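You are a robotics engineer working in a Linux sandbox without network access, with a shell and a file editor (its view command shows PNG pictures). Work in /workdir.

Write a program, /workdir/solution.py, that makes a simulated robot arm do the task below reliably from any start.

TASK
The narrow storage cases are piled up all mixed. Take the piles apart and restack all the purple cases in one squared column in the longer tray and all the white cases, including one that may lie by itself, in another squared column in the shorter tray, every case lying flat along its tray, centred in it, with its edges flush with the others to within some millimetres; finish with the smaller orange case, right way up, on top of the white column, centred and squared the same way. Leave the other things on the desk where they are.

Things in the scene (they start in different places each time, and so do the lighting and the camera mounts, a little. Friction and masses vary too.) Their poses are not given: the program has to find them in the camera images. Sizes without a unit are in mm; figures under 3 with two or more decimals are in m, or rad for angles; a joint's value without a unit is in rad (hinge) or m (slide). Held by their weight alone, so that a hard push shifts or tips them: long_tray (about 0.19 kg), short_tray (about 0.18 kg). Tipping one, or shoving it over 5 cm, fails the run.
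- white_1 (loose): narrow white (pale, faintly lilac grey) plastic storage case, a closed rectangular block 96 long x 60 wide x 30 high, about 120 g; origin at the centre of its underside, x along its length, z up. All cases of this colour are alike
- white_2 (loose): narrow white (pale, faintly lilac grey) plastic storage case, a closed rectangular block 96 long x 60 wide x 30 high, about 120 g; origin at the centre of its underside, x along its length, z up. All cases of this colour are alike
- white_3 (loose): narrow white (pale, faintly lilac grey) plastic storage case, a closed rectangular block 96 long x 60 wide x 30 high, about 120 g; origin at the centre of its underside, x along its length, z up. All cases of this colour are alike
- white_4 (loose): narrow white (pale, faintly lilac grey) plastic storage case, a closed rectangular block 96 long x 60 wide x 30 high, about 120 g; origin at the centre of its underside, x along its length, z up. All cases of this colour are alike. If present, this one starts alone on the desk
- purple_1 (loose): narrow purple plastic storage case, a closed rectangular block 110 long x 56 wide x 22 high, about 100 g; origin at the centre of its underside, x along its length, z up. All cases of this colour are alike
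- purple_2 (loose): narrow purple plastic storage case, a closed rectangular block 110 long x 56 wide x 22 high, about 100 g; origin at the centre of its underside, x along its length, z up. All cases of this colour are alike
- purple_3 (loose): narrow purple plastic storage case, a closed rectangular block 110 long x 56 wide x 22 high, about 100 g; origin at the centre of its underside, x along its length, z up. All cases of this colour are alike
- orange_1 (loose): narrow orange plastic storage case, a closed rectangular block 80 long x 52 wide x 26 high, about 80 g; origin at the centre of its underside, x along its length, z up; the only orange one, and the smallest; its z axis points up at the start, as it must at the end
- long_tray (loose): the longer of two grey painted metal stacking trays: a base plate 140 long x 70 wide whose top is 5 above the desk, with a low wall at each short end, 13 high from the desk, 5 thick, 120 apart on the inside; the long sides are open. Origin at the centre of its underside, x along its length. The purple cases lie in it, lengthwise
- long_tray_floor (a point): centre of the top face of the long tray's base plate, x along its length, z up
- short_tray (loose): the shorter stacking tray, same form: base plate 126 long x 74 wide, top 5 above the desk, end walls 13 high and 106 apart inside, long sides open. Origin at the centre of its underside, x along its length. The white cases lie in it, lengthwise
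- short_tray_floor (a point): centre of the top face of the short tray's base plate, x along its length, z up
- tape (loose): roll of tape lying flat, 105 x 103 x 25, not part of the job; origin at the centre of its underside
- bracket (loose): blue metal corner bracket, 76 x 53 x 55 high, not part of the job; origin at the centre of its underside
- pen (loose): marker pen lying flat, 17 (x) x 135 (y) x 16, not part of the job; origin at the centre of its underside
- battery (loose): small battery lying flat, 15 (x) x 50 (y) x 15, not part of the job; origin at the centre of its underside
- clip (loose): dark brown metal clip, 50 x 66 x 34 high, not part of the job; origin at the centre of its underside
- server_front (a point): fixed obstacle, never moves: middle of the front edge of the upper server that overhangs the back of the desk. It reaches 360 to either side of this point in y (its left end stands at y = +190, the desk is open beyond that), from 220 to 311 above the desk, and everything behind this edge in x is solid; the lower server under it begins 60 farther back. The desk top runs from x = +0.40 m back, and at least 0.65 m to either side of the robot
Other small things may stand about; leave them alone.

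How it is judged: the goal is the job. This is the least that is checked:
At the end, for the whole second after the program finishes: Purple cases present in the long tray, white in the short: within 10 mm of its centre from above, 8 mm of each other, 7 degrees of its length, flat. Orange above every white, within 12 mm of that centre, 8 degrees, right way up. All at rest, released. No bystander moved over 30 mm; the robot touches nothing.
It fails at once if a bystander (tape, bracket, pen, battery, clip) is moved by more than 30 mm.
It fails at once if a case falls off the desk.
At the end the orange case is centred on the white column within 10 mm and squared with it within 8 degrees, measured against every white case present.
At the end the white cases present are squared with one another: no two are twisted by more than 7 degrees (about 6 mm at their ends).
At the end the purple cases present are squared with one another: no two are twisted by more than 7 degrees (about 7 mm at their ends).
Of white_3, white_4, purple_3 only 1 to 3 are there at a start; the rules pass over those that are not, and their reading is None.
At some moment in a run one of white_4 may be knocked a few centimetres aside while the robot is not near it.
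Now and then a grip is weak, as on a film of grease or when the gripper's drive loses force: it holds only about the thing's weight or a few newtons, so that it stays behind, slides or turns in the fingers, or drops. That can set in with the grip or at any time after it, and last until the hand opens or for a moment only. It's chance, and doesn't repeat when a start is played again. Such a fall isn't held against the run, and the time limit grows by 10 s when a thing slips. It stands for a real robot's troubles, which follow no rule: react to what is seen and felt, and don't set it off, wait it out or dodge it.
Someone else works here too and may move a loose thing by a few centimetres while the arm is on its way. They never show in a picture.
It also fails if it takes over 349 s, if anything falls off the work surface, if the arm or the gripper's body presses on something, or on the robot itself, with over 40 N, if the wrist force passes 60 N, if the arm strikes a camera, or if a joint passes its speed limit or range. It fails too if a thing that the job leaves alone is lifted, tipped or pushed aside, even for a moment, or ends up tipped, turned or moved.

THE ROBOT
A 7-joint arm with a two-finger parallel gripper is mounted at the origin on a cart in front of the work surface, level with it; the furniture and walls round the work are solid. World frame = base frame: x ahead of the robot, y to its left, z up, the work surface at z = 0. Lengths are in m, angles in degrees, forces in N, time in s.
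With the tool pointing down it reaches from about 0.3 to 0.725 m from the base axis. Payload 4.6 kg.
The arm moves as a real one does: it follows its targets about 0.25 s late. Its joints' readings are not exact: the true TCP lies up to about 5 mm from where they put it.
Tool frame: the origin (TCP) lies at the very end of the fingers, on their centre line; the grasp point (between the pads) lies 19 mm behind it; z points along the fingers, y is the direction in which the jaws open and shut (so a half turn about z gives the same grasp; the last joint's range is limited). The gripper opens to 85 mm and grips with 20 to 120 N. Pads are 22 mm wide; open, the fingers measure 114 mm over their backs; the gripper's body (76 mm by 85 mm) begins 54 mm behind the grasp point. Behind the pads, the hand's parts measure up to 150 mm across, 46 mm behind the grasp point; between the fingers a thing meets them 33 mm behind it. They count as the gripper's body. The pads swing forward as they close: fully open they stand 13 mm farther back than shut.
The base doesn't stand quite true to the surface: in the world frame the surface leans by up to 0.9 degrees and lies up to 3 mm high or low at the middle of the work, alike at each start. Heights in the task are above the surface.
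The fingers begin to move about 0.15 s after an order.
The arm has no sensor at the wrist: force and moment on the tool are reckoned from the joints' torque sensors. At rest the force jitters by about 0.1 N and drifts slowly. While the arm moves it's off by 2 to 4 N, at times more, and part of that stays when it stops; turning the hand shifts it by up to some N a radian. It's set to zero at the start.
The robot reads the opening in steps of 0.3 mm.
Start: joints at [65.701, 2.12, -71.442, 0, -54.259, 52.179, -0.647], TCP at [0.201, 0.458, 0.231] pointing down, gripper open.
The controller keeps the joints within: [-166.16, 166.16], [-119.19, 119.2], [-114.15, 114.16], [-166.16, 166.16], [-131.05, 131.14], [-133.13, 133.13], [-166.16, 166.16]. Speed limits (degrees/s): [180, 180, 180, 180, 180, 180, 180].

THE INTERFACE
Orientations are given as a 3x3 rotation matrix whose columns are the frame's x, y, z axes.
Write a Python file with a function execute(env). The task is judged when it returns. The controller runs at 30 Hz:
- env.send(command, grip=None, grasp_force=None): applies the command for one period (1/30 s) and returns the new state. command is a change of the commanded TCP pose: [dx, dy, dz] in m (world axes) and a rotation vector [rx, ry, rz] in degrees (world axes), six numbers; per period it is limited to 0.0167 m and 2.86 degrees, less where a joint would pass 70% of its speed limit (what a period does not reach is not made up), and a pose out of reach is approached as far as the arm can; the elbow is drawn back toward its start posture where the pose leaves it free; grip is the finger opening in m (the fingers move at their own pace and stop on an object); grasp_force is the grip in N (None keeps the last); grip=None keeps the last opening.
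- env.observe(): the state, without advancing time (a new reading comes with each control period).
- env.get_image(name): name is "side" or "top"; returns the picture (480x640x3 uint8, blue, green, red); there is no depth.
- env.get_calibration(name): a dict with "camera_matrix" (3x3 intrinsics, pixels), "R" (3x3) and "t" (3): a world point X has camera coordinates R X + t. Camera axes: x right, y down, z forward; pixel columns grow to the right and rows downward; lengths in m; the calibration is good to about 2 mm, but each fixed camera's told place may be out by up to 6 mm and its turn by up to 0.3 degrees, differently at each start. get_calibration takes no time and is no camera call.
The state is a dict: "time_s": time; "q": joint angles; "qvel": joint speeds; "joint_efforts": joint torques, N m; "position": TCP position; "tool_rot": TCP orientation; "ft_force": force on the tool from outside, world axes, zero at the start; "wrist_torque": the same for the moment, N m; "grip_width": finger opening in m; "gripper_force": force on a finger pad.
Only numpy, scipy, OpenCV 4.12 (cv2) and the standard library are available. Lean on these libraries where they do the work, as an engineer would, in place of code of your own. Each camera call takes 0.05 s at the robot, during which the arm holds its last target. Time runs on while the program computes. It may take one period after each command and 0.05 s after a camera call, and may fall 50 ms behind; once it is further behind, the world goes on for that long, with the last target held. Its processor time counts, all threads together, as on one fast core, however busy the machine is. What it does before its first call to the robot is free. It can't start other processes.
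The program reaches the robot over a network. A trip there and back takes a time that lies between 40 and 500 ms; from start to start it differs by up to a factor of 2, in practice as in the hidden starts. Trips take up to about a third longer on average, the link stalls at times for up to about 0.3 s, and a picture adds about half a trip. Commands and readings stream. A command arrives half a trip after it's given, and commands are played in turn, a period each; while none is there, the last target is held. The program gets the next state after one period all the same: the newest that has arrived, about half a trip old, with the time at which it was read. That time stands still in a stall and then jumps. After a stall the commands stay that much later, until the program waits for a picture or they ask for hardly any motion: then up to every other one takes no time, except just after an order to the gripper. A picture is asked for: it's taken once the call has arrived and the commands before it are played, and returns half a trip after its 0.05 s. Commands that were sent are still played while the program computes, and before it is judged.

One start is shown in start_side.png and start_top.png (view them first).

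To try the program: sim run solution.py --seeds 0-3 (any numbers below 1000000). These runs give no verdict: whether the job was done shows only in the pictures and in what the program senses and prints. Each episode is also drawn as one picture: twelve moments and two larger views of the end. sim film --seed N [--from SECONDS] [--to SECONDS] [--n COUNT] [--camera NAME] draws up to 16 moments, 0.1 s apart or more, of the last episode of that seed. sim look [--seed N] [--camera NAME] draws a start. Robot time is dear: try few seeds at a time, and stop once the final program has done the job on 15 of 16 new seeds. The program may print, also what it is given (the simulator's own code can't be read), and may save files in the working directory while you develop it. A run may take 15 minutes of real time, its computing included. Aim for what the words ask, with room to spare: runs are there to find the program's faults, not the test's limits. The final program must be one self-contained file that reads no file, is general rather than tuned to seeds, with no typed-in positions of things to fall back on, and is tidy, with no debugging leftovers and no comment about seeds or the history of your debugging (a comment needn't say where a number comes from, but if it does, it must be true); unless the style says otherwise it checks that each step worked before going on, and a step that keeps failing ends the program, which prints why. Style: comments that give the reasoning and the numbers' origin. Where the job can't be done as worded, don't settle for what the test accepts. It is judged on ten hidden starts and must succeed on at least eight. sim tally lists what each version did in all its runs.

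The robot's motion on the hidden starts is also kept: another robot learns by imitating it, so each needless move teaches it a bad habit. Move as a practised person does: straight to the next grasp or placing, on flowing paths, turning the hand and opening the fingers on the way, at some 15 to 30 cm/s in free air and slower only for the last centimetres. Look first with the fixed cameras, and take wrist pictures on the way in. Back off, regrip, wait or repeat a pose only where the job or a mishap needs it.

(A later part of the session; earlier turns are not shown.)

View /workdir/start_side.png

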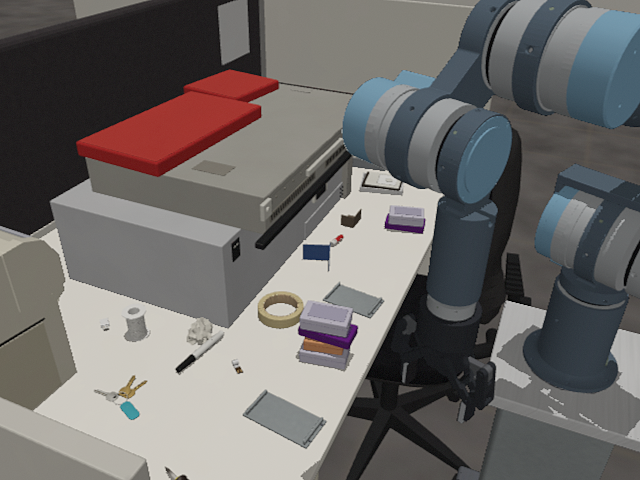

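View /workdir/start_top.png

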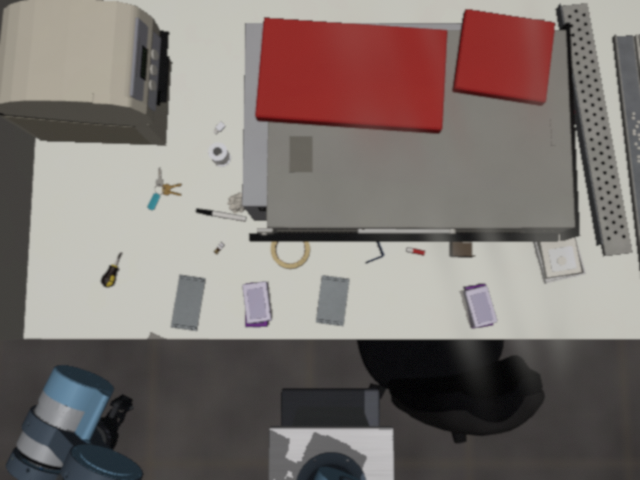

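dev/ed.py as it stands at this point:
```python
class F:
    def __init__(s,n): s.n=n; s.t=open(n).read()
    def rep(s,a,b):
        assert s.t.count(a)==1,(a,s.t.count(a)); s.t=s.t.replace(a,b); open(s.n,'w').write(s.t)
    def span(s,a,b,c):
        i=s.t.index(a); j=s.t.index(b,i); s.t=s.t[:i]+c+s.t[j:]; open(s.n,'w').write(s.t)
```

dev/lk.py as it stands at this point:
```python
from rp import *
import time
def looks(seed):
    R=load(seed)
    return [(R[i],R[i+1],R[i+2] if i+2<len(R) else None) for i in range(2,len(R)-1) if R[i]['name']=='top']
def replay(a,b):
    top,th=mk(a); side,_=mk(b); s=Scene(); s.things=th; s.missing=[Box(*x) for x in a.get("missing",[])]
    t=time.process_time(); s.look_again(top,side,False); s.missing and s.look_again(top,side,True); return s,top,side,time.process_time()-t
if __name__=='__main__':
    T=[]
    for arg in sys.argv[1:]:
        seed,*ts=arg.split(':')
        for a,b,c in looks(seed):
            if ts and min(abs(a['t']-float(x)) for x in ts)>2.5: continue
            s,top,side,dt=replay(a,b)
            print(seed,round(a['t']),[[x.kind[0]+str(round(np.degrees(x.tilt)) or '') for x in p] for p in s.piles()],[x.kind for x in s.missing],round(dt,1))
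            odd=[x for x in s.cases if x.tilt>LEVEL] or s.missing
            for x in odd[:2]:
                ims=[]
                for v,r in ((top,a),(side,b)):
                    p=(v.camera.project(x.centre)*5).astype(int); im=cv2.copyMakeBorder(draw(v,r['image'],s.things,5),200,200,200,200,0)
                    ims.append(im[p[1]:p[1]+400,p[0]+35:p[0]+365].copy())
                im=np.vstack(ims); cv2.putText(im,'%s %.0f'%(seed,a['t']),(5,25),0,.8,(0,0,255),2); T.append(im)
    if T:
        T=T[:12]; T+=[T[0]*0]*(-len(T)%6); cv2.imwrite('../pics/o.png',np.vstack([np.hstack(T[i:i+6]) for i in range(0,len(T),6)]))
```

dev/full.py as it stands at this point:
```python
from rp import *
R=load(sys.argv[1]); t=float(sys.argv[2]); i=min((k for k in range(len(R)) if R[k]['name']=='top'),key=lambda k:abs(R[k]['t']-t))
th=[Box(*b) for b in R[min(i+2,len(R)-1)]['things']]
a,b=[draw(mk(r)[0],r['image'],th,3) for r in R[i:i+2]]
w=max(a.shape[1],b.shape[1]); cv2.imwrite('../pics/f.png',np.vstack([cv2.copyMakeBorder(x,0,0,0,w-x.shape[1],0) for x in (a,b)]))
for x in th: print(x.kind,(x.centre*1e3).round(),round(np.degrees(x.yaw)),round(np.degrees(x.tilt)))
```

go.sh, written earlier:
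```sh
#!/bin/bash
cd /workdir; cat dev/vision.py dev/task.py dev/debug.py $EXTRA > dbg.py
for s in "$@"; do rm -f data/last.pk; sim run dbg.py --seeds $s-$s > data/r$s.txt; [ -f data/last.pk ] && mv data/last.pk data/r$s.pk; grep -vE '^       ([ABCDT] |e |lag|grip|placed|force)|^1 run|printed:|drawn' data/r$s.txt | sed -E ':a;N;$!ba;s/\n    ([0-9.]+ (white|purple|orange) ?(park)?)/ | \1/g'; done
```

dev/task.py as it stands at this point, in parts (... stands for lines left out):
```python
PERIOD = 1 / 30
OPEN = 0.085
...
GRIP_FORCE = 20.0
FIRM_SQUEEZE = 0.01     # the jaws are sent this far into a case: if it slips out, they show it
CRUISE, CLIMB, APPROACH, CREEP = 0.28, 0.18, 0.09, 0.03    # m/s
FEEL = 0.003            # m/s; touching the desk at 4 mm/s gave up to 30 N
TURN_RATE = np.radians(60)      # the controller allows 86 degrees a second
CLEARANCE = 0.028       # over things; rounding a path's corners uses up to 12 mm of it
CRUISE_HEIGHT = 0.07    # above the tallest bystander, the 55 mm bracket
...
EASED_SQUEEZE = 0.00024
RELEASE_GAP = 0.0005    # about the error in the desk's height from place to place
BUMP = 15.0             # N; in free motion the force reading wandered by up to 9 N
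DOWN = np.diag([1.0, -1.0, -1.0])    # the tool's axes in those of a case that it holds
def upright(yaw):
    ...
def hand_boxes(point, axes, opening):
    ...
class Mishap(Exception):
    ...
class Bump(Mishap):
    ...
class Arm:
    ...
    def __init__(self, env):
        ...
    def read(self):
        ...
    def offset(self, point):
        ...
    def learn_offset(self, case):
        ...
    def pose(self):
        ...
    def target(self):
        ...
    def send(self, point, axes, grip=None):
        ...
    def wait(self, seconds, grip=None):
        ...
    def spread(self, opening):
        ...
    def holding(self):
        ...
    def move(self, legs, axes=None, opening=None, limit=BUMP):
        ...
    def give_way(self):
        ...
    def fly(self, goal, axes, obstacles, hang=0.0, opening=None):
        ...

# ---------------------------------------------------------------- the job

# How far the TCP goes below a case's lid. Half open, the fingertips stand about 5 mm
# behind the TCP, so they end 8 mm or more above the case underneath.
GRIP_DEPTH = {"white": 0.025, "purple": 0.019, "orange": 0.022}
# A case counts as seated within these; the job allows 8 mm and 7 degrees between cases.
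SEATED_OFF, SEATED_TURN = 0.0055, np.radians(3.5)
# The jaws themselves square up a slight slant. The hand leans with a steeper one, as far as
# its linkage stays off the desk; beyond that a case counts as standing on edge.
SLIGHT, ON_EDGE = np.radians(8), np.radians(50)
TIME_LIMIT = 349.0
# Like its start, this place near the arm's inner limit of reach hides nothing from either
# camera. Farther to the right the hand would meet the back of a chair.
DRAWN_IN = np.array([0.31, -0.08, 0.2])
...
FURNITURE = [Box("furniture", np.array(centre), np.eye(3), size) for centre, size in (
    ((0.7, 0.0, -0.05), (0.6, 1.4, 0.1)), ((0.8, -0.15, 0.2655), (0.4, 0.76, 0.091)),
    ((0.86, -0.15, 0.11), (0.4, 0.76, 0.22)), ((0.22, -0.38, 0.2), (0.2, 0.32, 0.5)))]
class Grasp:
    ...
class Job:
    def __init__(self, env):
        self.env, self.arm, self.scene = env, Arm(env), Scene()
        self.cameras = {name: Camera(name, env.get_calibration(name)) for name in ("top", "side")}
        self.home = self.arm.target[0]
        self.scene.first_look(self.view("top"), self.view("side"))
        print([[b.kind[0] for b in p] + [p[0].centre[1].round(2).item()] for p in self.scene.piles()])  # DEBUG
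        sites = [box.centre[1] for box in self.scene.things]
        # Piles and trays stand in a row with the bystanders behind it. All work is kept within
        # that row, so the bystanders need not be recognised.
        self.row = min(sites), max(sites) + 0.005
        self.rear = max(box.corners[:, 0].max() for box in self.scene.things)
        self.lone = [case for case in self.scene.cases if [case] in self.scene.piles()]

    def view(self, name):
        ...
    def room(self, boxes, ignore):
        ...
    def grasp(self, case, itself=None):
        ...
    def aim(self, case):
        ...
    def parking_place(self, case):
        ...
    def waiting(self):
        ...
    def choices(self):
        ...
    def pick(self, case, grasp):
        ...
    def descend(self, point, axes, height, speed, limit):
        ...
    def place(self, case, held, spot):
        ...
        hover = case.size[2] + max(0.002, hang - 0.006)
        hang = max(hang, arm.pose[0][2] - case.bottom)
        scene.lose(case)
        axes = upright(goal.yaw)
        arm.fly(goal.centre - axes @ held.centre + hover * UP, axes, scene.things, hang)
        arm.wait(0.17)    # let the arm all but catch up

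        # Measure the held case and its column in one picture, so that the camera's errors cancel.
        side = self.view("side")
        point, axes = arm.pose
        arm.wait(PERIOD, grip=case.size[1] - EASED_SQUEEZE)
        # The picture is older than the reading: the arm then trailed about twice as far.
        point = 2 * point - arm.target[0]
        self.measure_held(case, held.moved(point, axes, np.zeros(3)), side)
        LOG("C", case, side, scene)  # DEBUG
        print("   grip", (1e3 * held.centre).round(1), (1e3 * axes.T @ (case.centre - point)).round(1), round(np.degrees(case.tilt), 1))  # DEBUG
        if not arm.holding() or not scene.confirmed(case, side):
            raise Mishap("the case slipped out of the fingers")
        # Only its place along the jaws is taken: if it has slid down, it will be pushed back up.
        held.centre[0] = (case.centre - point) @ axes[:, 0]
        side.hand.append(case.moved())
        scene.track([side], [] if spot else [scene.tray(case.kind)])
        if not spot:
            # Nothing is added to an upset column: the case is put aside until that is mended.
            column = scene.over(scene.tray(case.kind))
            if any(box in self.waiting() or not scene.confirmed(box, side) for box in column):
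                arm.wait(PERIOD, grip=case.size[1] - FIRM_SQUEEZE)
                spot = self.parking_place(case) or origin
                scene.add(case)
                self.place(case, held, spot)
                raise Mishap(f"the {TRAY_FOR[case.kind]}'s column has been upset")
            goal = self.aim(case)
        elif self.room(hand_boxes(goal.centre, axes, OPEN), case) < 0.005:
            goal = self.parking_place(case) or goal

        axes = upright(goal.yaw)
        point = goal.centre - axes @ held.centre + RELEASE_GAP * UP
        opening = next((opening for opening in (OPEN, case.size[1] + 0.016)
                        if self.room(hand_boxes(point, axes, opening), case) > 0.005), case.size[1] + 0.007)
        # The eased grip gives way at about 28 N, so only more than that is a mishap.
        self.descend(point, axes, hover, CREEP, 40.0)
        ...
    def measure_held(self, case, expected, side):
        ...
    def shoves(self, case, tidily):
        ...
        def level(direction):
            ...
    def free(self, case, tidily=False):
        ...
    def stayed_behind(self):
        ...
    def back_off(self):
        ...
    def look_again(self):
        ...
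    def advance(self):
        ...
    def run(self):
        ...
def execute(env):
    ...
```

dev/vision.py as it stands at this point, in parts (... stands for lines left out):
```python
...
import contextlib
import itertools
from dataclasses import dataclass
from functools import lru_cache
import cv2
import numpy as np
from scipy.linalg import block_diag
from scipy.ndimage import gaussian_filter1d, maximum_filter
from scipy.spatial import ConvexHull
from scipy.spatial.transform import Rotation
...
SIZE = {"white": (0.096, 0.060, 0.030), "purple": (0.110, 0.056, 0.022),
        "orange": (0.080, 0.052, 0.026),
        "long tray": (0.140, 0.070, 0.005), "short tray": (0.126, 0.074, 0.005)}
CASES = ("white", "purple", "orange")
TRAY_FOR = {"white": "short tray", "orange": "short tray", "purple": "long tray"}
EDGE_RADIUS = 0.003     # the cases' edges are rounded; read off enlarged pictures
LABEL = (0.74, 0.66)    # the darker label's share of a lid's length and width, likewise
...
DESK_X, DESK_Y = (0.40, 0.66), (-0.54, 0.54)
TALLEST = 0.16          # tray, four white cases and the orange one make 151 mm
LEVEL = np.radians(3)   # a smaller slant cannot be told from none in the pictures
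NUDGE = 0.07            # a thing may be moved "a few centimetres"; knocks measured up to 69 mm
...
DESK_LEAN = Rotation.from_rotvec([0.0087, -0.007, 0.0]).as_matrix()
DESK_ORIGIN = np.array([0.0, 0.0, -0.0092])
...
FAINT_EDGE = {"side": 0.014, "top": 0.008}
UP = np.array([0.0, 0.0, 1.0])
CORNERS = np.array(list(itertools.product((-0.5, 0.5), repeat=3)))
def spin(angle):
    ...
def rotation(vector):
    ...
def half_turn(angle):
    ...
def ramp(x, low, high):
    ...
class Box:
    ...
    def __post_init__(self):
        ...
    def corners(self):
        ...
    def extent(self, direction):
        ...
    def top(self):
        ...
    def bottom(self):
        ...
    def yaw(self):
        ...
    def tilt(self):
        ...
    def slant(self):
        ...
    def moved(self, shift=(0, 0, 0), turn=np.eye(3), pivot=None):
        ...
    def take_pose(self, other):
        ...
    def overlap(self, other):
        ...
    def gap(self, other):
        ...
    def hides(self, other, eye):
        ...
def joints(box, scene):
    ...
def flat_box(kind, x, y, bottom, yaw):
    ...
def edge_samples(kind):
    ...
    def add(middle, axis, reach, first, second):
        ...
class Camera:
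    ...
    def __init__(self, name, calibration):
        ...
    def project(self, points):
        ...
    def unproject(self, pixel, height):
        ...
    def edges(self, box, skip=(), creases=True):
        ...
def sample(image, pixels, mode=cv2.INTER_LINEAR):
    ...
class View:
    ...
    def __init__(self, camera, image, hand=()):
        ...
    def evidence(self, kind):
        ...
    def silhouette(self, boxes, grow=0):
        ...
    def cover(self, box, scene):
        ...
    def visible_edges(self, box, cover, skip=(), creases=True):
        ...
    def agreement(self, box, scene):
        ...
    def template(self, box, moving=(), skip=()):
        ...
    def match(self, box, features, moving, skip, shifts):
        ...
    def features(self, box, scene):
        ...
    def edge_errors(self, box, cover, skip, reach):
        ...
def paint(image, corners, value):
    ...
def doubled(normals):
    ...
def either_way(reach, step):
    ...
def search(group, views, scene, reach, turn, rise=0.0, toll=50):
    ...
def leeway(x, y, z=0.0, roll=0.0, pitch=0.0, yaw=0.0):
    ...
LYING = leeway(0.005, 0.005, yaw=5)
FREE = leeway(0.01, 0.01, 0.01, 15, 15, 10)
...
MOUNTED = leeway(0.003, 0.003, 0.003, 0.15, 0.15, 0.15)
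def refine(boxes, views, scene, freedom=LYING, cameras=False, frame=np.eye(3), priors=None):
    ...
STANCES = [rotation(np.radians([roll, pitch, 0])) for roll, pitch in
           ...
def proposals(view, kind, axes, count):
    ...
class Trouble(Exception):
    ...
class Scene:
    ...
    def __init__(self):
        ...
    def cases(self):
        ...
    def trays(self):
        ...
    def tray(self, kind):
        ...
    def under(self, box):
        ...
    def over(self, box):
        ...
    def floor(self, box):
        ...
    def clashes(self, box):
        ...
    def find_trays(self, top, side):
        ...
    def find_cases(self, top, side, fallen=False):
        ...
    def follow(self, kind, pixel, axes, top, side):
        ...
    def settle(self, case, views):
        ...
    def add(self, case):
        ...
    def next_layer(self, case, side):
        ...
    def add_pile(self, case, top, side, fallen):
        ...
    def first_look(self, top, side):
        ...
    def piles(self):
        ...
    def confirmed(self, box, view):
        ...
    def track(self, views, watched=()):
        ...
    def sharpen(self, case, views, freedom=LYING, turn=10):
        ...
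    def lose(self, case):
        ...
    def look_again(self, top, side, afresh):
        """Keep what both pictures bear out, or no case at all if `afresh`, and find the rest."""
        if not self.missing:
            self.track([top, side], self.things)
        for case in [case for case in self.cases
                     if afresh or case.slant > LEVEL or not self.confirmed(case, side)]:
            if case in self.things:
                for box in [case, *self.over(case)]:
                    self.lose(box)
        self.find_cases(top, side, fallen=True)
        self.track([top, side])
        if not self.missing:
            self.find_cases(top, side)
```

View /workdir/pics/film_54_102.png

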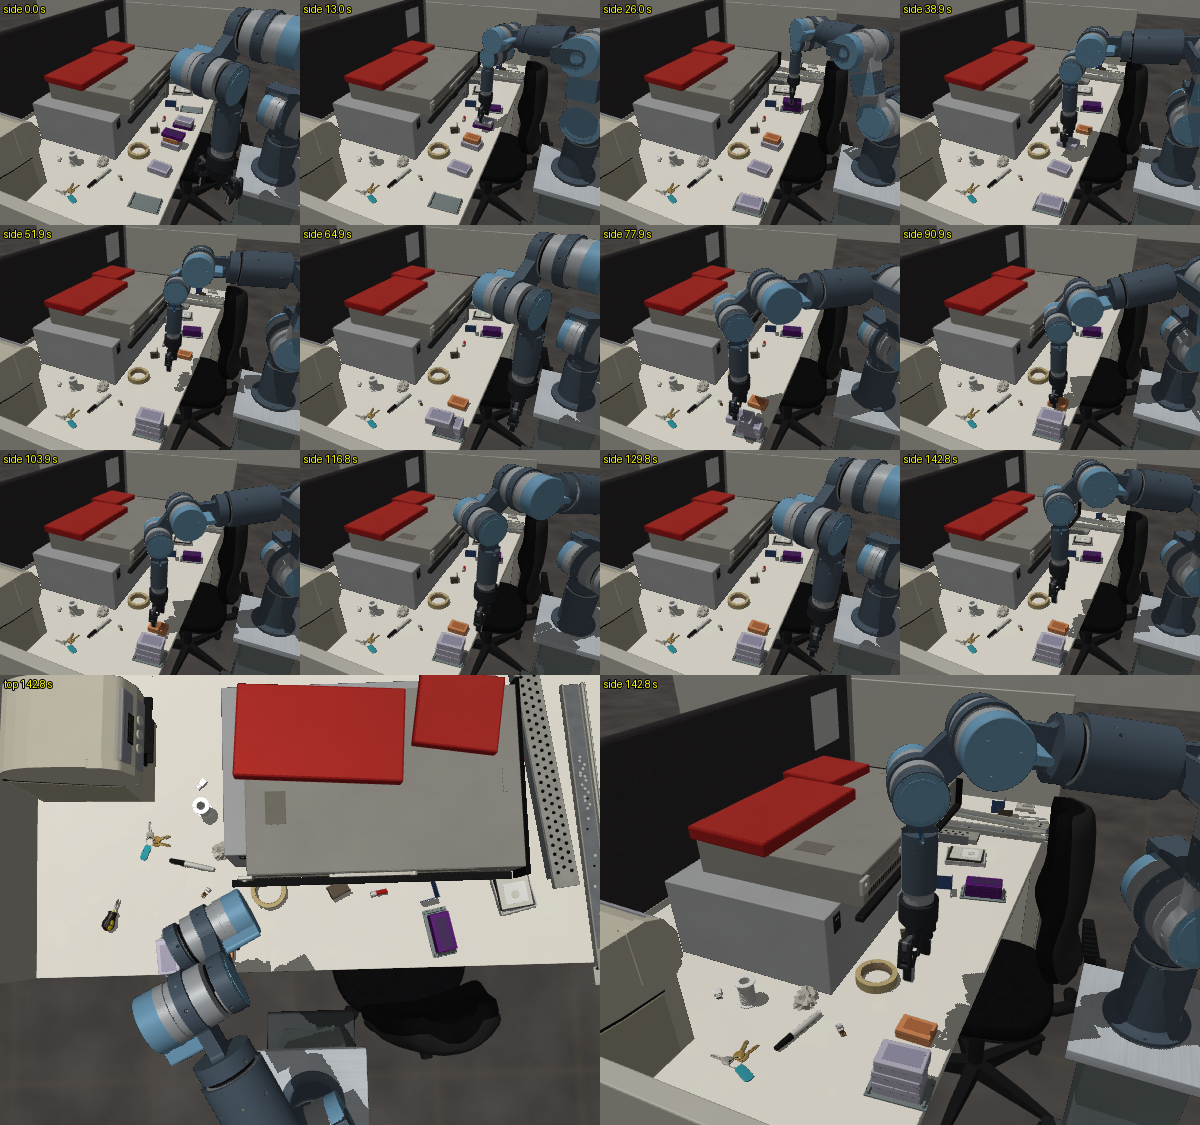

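```bash
cd /workdir/dev; ./go.sh 102; tail -70 ../data/r102.txt
```

```bash
cd /workdir; sim film --seed 102 --from 64 --to 90 --n 16
```

```text
seed 102: ran (87.59 s, 7.63 s of it while the program computed)
  peaks (forces smoothed over 0.04 s; joint_speed as a share of its limit): {'wrist_N': 20.11, 'joint_speed': 0.26}; upsets: ['short_tray was moved 26 mm at 17.1 s', 'white_4 knocked at 53.4 s']
    [['l', -0.39], ['s', 0.38], ['w', 0.19], ['w', 'o', 'p', -0.0], ['p', 'w', -0.19]] | 0.5 purple  | 10.2 white 
    13.9 s: the grip feels weak; gripping again
    moved ['short tray'] 375 126 | 20.0 purple  | 28.4 orange park | 35.8 white  | 43.4 white  | 51.0 orange 
    moved ['white'] 278 23
    62.9 s: the short tray's column has been upset; looking again
    looked [['l', 'p', 'p'], ['s', 'w', 'w', 'w'], ['o']] missing [] | 66.3 white  | 74.2 orange 
    looked [['l', 'p', 'p'], ['s', 'w', 'w', 'w', 'o']] missing []
    Done: both columns stand squared in their trays.
       eased 10.2
       D [ 461.2 -147.5   13. ] 0.4 [0.54 0.69 0.92]
       placed off [-0.1 -0.7  0. ] 0.4 [0.8 0.5 1.7]
       e -2.4 -1.7
    35.8 white 
       A [484.5  -3.9  15. ] -5.9 [0.88 0.85 0.89]
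       grasp [ -0.   0. -10.] 0.085
       force 20.4 [-4.3 -0.5 18. ]
       B [484.8  -3.3  15. ] -6.0 [0.55 0.83 0.91]
       e -0.7 -1.2
       C [438.9 376.9  87.2] 5.0 [0.41 0.86 0.9 ]
       grip [-0.3 -0.  -9.5] [ -2.    0.2 -13. ] 1.0
       eased 10.9
       D [439.7 389.7  50. ] 4.9 [0.43 0.93 0.89]
       placed off [ 0.4  0.7 -0. ] -0.3 [-0.2 -0.2  0.4]
    43.4 white 
       A [476.8 189.2  15. ] -4.0 [0.79 0.87 0.91]
       grasp [ -0.   0. -10.] 0.085
       force 20.3 [-5.  -1.1 19.1]
       B [476.9 189.7  15. ] -4.2 [0.5  0.84 0.91]
       e -0.2 -0.6
       C [439.8 381.1 114. ] 4.9 [0.44 0.85 0.95]
       grip [-0.2 -0.  -9.5] [ -1.3   0.2 -11.3] 0.8
       eased 10.8
       D [439.2 389.4  80. ] 4.9 [0.44 0.93 0.9 ]
       placed off [-0.1  0.4 -0. ] -0.3 [0.9 0.8 2. ]
    51.0 orange 
    moved ['white'] 278 23
       A [ 461.  -147.1   13. ] 1.9 [0.85 0.74 0.94]
       grasp [-0. -0. -9.] 0.085
       force 18.7 [-4.9  0.9 20.8]
       B [ 461.1 -147.4   13. ] 1.7 [0.54 0.68 0.97]
       e -2.0 -1.7
       C [446.  387.2 139.2] 4.9 [0.39 0.78 0.94]
       grip [-0.1  0.  -8.6] [ -1.9   0.1 -10.5] 4.0
       C [462.5 246.   47.7] -0.2 [0.42 0.78 0.96]
       grip [-1.9  0.  -8.6] [-1.1  0.  -9.1] 2.2
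       eased 19.3
       D [461.9 243.6  13. ] -0.6 [0.42 0.85 0.93]
       placed off [ 0.6  0.4 -0. ] -0.6 [ 0.1 -0.4  2.2]
       e -0.2 -0.5
    62.9 s: the short tray's column has been upset; looking again
    looked [['l', 'p', 'p'], ['s', 'w', 'w', 'w'], ['o']] missing []
    66.3 white 
       A [474.2 405.1  80. ] 4.5 [0.71 0.77 0.95]
       grasp [ -0.   0. -10.] 0.085
       force 21.1 [-2.4 -1.2 14.5]
       B [474.3 405.1  80. ] 4.3 [0.45 0.91 0.96]
       e -0.1 0.0
       C [444.7 391.5 111.1] 5.1 [0.46 0.87 0.92]
       grip [-0.5  0.  -9.5] [ 1.   0.1 -8.9] 0.2
       eased 10.7
       D [438.1 389.1  80. ] 5.0 [0.44 0.93 0.9 ]
       placed off [-1.1  0.1 -0. ] -0.1 [1.3 0.8 1. ]
    74.2 orange 
       A [461.8 243.7  13. ] -2.2 [0.75 0.8  0.95]
       grasp [-0.  0. -9.] 0.085
       force 19.9 [-1.8 -1.5 14.2]
       B [461.9 243.9  13. ] -2.2 [0.43 0.77 0.96]
       e -0.4 -0.4
       C [437.1 387.2 146.1] 5.2 [0.37 0.78 0.94]
       grip [-0.1  0.  -8.5] [ -2.7   0.3 -17.9] 4.3
       eased 10.2
       D [441.2 388.9 108. ] 5.7 [0.39 0.82 0.95]
       placed off [ 1.9 -0.1  0. ] 0.5 [1.6 1.7 1.2]
       e -0.6 -0.1
    looked [['l', 'p', 'p'], ['s', 'w', 'w', 'w', 'o']] missing []
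    Done: both columns stand squared in their trays.
seed 102 drawn, picture: /workdir/pics/film_55_102.png
1 run
```

```text
picture: /workdir/pics/part_1_102.png
```

```bash
cd /workdir; python - <<'E'
import cv2,numpy as np
im=cv2.imread('pics/film_54_102.png')
T=[cv2.resize(im[y+150:y+225,x+100:x+200],None,fx=4,fy=4,interpolation=cv2.INTER_CUBIC) for x,y in [(0,225),(300,225),(600,225),(900,225),(0,450),(600,450)]]
a=np.vstack([np.hstack(T[:3]),np.hstack(T[3:])])
b=cv2.resize(im[995:1125,840:970],(600,600),interpolation=cv2.INTER_CUBIC)
cv2.imwrite('pics/z.png',np.hstack([a,b]))
E
```

View /workdir/pics/z.png

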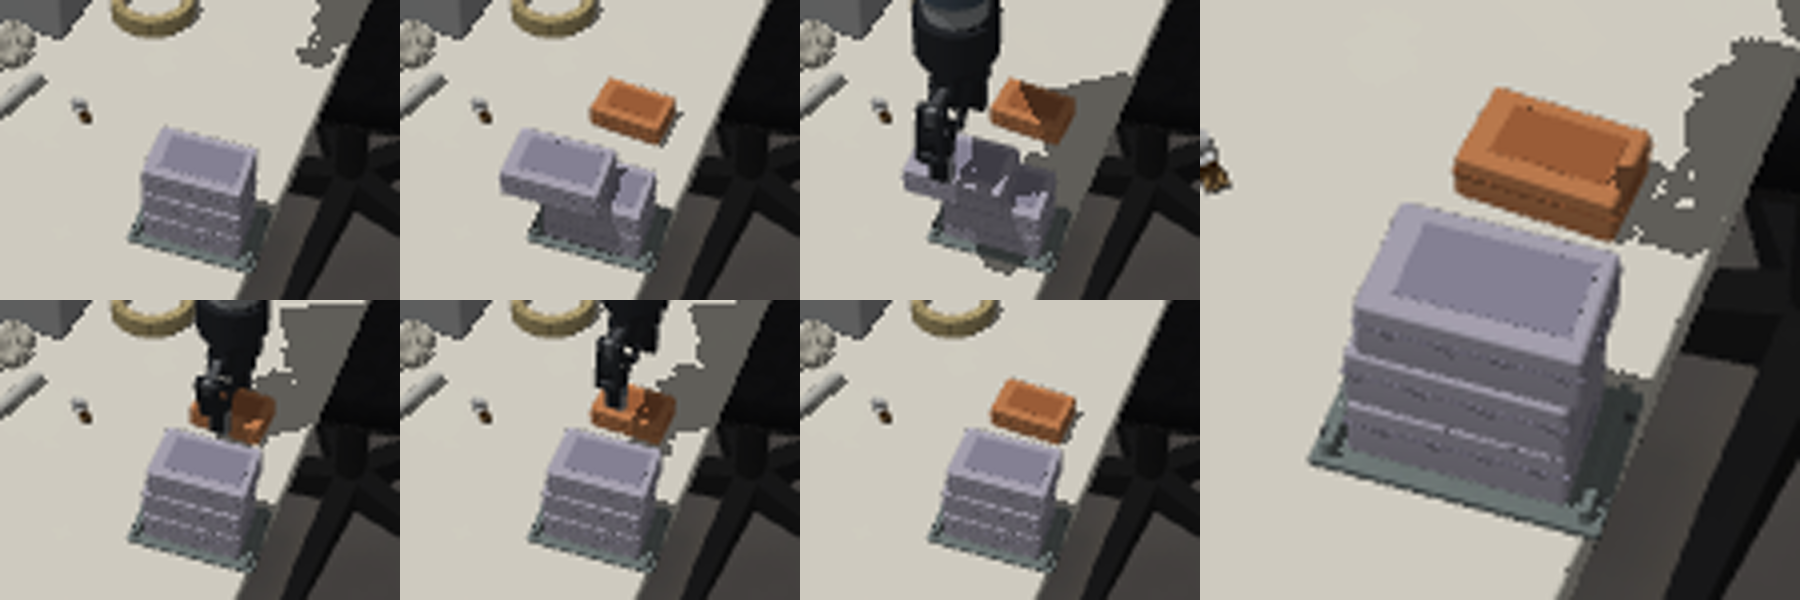

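```bash
cd /workdir/dev; python - <<'E'
from ed import F
v=F('vision.py'); t=F('task.py')
t.span("        # Measure the held case and its column in one picture","        side.hand.append(case.moved())","""        # Measure the held case and its column in one picture, so that the camera's errors cancel.
        for _ in range(2):
            side = self.view("side")
            point, axes = arm.pose
            arm.wait(PERIOD, grip=case.size[1] - EASED_SQUEEZE)
            # The picture is older than the reading: the arm then trailed about twice as far.
            point = 2 * point - arm.target[0]
            self.measure_held(case, held.moved(point, axes, np.zeros(3)), side)
            LOG("C", case, side, scene)  # DEBUG
            print("   grip", (1e3 * held.centre).round(1), (1e3 * axes.T @ (case.centre - point)).round(1), round(np.degrees(case.tilt), 1))  # DEBUG
            along, confirmed = (case.centre - point) @ axes[:, 0], scene.confirmed(case, side)
            # That trail can pass for a slide, so a slide needs a second picture, taken at rest.
            if confirmed and abs(along - held.centre[0]) < 0.0025:
                break
        if not arm.holding() or not confirmed:
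            raise Mishap("the case slipped out of the fingers")
        # Only its place along the jaws is taken: if it has slid down, it will be pushed back up.
        held.centre[0] = along
""")
t.span("            # Nothing is added to an upset","            goal = self.aim(case)\n","""            # Nothing is added to an upset column: the case is put aside until that is mended.
            # After one such alarm both cameras have had a clear look, and their word stands.
            doubtful = [box for box in scene.over(scene.tray(case.kind))
                        if box in self.waiting() or not scene.confirmed(box, side)]
            self.alarmed = bool(doubtful) and not self.alarmed
            if self.alarmed:
                arm.wait(PERIOD, grip=case.size[1] - FIRM_SQUEEZE)
                spot = self.parking_place(case) or origin
                scene.add(case)
                self.place(case, held, spot)
                raise Mishap(f"the {TRAY_FOR[case.kind]}'s column has been upset")
""")
t.rep("""if [case] in self.scene.piles()]
""","""if [case] in self.scene.piles()]
        self.alarmed = False
""")
t.rep("SEATED_OFF, SEATED_TURN = 0.0055,","SEATED_OFF, SEATED_TURN = 0.005,")
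v.rep("""        if not self.missing:
            self.find_cases(top, side)
""","""        if not self.missing:
            self.find_cases(top, side)
        # Tracking lets a few millimetres pass, so measure the uncovered cases anew.
        refine([case for case in self.cases if not self.over(case)], [top, side], self.things)
""")
E
cat > t8.py <<'E'
from lk import *
for seed in sys.argv[1:]:
    for a,b,c in looks(seed)[-1:]:
        if a.get('missing'): continue
        s,top,side,dt=replay(a,b); old=[Box(*x) for x in a['things']]
        print(seed,round(dt,1),[(x.kind[0],(1e3*(x.centre-y.centre))[:2].round(1).tolist(),round(np.degrees(x.yaw-y.yaw),1).item()) for x,y in zip(s.things,old) if np.linalg.norm(x.centre-y.centre)>1e-4])
E
python t8.py 0 3 5 6 7 8 9 10 11 12 13 14 16 102
```

```text
0 1.5 [('p', [3.6, 0.0], -0.4), ('o', [5.2, -0.0], -0.4)]
3 1.4 [('p', [0.3, 0.2], 0.1), ('o', [-0.6, 0.2], -0.1)]
5 1.7 [('p', [1.3, -0.1], -0.2), ('o', [0.9, 0.4], -0.2)]
6 1.8 [('p', [0.2, 0.7], 0.2), ('o', [0.5, 0.1], -0.1)]
7 1.3 [('p', [0.2, 1.2], -0.7), ('o', [-0.4, 0.5], 0.1)]
8 1.5 [('o', [-0.3, 0.4], 0.0), ('p', [-0.0, 2.3], 0.0)]
9 1.1 [('p', [-0.9, 1.4], -0.2), ('o', [-1.5, 0.3], -0.3)]
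10 1.7 [('p', [1.5, 0.8], 0.4), ('o', [0.6, -0.2], -0.3)]
11 1.6 [('p', [-0.4, 0.9], 0.3), ('o', [-0.6, 0.1], -0.5)]
12 1.8 [('p', [0.5, 0.6], 0.2), ('o', [1.4, -0.6], -0.2)]
13 1.4 [('p', [0.5, 0.1], -0.4), ('o', [-1.7, 0.4], -0.3)]
14 1.2 [('p', [1.6, 0.7], 0.8), ('o', [1.2, 0.6], 0.6)]
16 1.2 [('p', [0.1, 0.3], -0.9), ('o', [-0.0, 0.6], -1.0)]
102 1.3 [('p', [0.1, 0.4], -0.5), ('o', [1.8, -0.0], 0.3)]
```

```bash
cd /workdir/dev; python - <<'E'
from ed import F
v=F('vision.py')
v.rep("""        refine([case for case in self.cases if not self.over(case)], [top, side], self.things)
""","""        for case in self.cases:
            if not self.over(case):
                refine([case], [top, side], self.things)
""")
E
python full.py 0 300; grep -E 'placed|  e ' ../data/r0.txt | tail -20
```

View /workdir/pics/f.png

```text
long tray [474. 377.   2.] -8 0
short tray [478. 194.   2.] -2 0
purple [474. 377.  16.] -8 0
purple [474. 377.  38.] -8 0
white [478. 194.  20.] -2 0
white [478. 194.  50.] -2 0
white [483. 194.  80.] -2 0
orange [479. 194. 108.] -2 0
       e -0.2 0.2
       e -1.7 -1.9
       placed off [ 2.4 -0.1  0. ] 0.1 [ 4.7 -3.2 -0.9]
       e -2.2 -1.7
       e -1.0 -0.6
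       e -0.6 -0.7
       placed off [-4.8  0.2 -0. ] -0.3 [ 3.9 -4.8  1.6]
       e -0.1 -0.6
       placed off [-0.2  0.5 -0. ] -0.1 [ 4.4 -4.5  0.1]
       e -0.2 -0.6
       e -1.0 -1.0
       placed off [-11.2  29.5  -0. ] -0.0 [ 3.7 -4.3 -0.3]
       e -1.0 -0.5
       placed off [-1.2 -0.3  0. ] -0.2 [ 4.8 -5.   2. ]
       e -1.1 -0.6
       e -1.1 -1.9
       placed off [-23.4  47.7   0. ] -0.0 [ 4.8 -5.6 -0.1]
       e -1.8 -1.7
       placed off [-0.8 -0.  -0. ] 0.5 [ 5.2 -4.2 -0.6]
       e -0.9 -0.6
```

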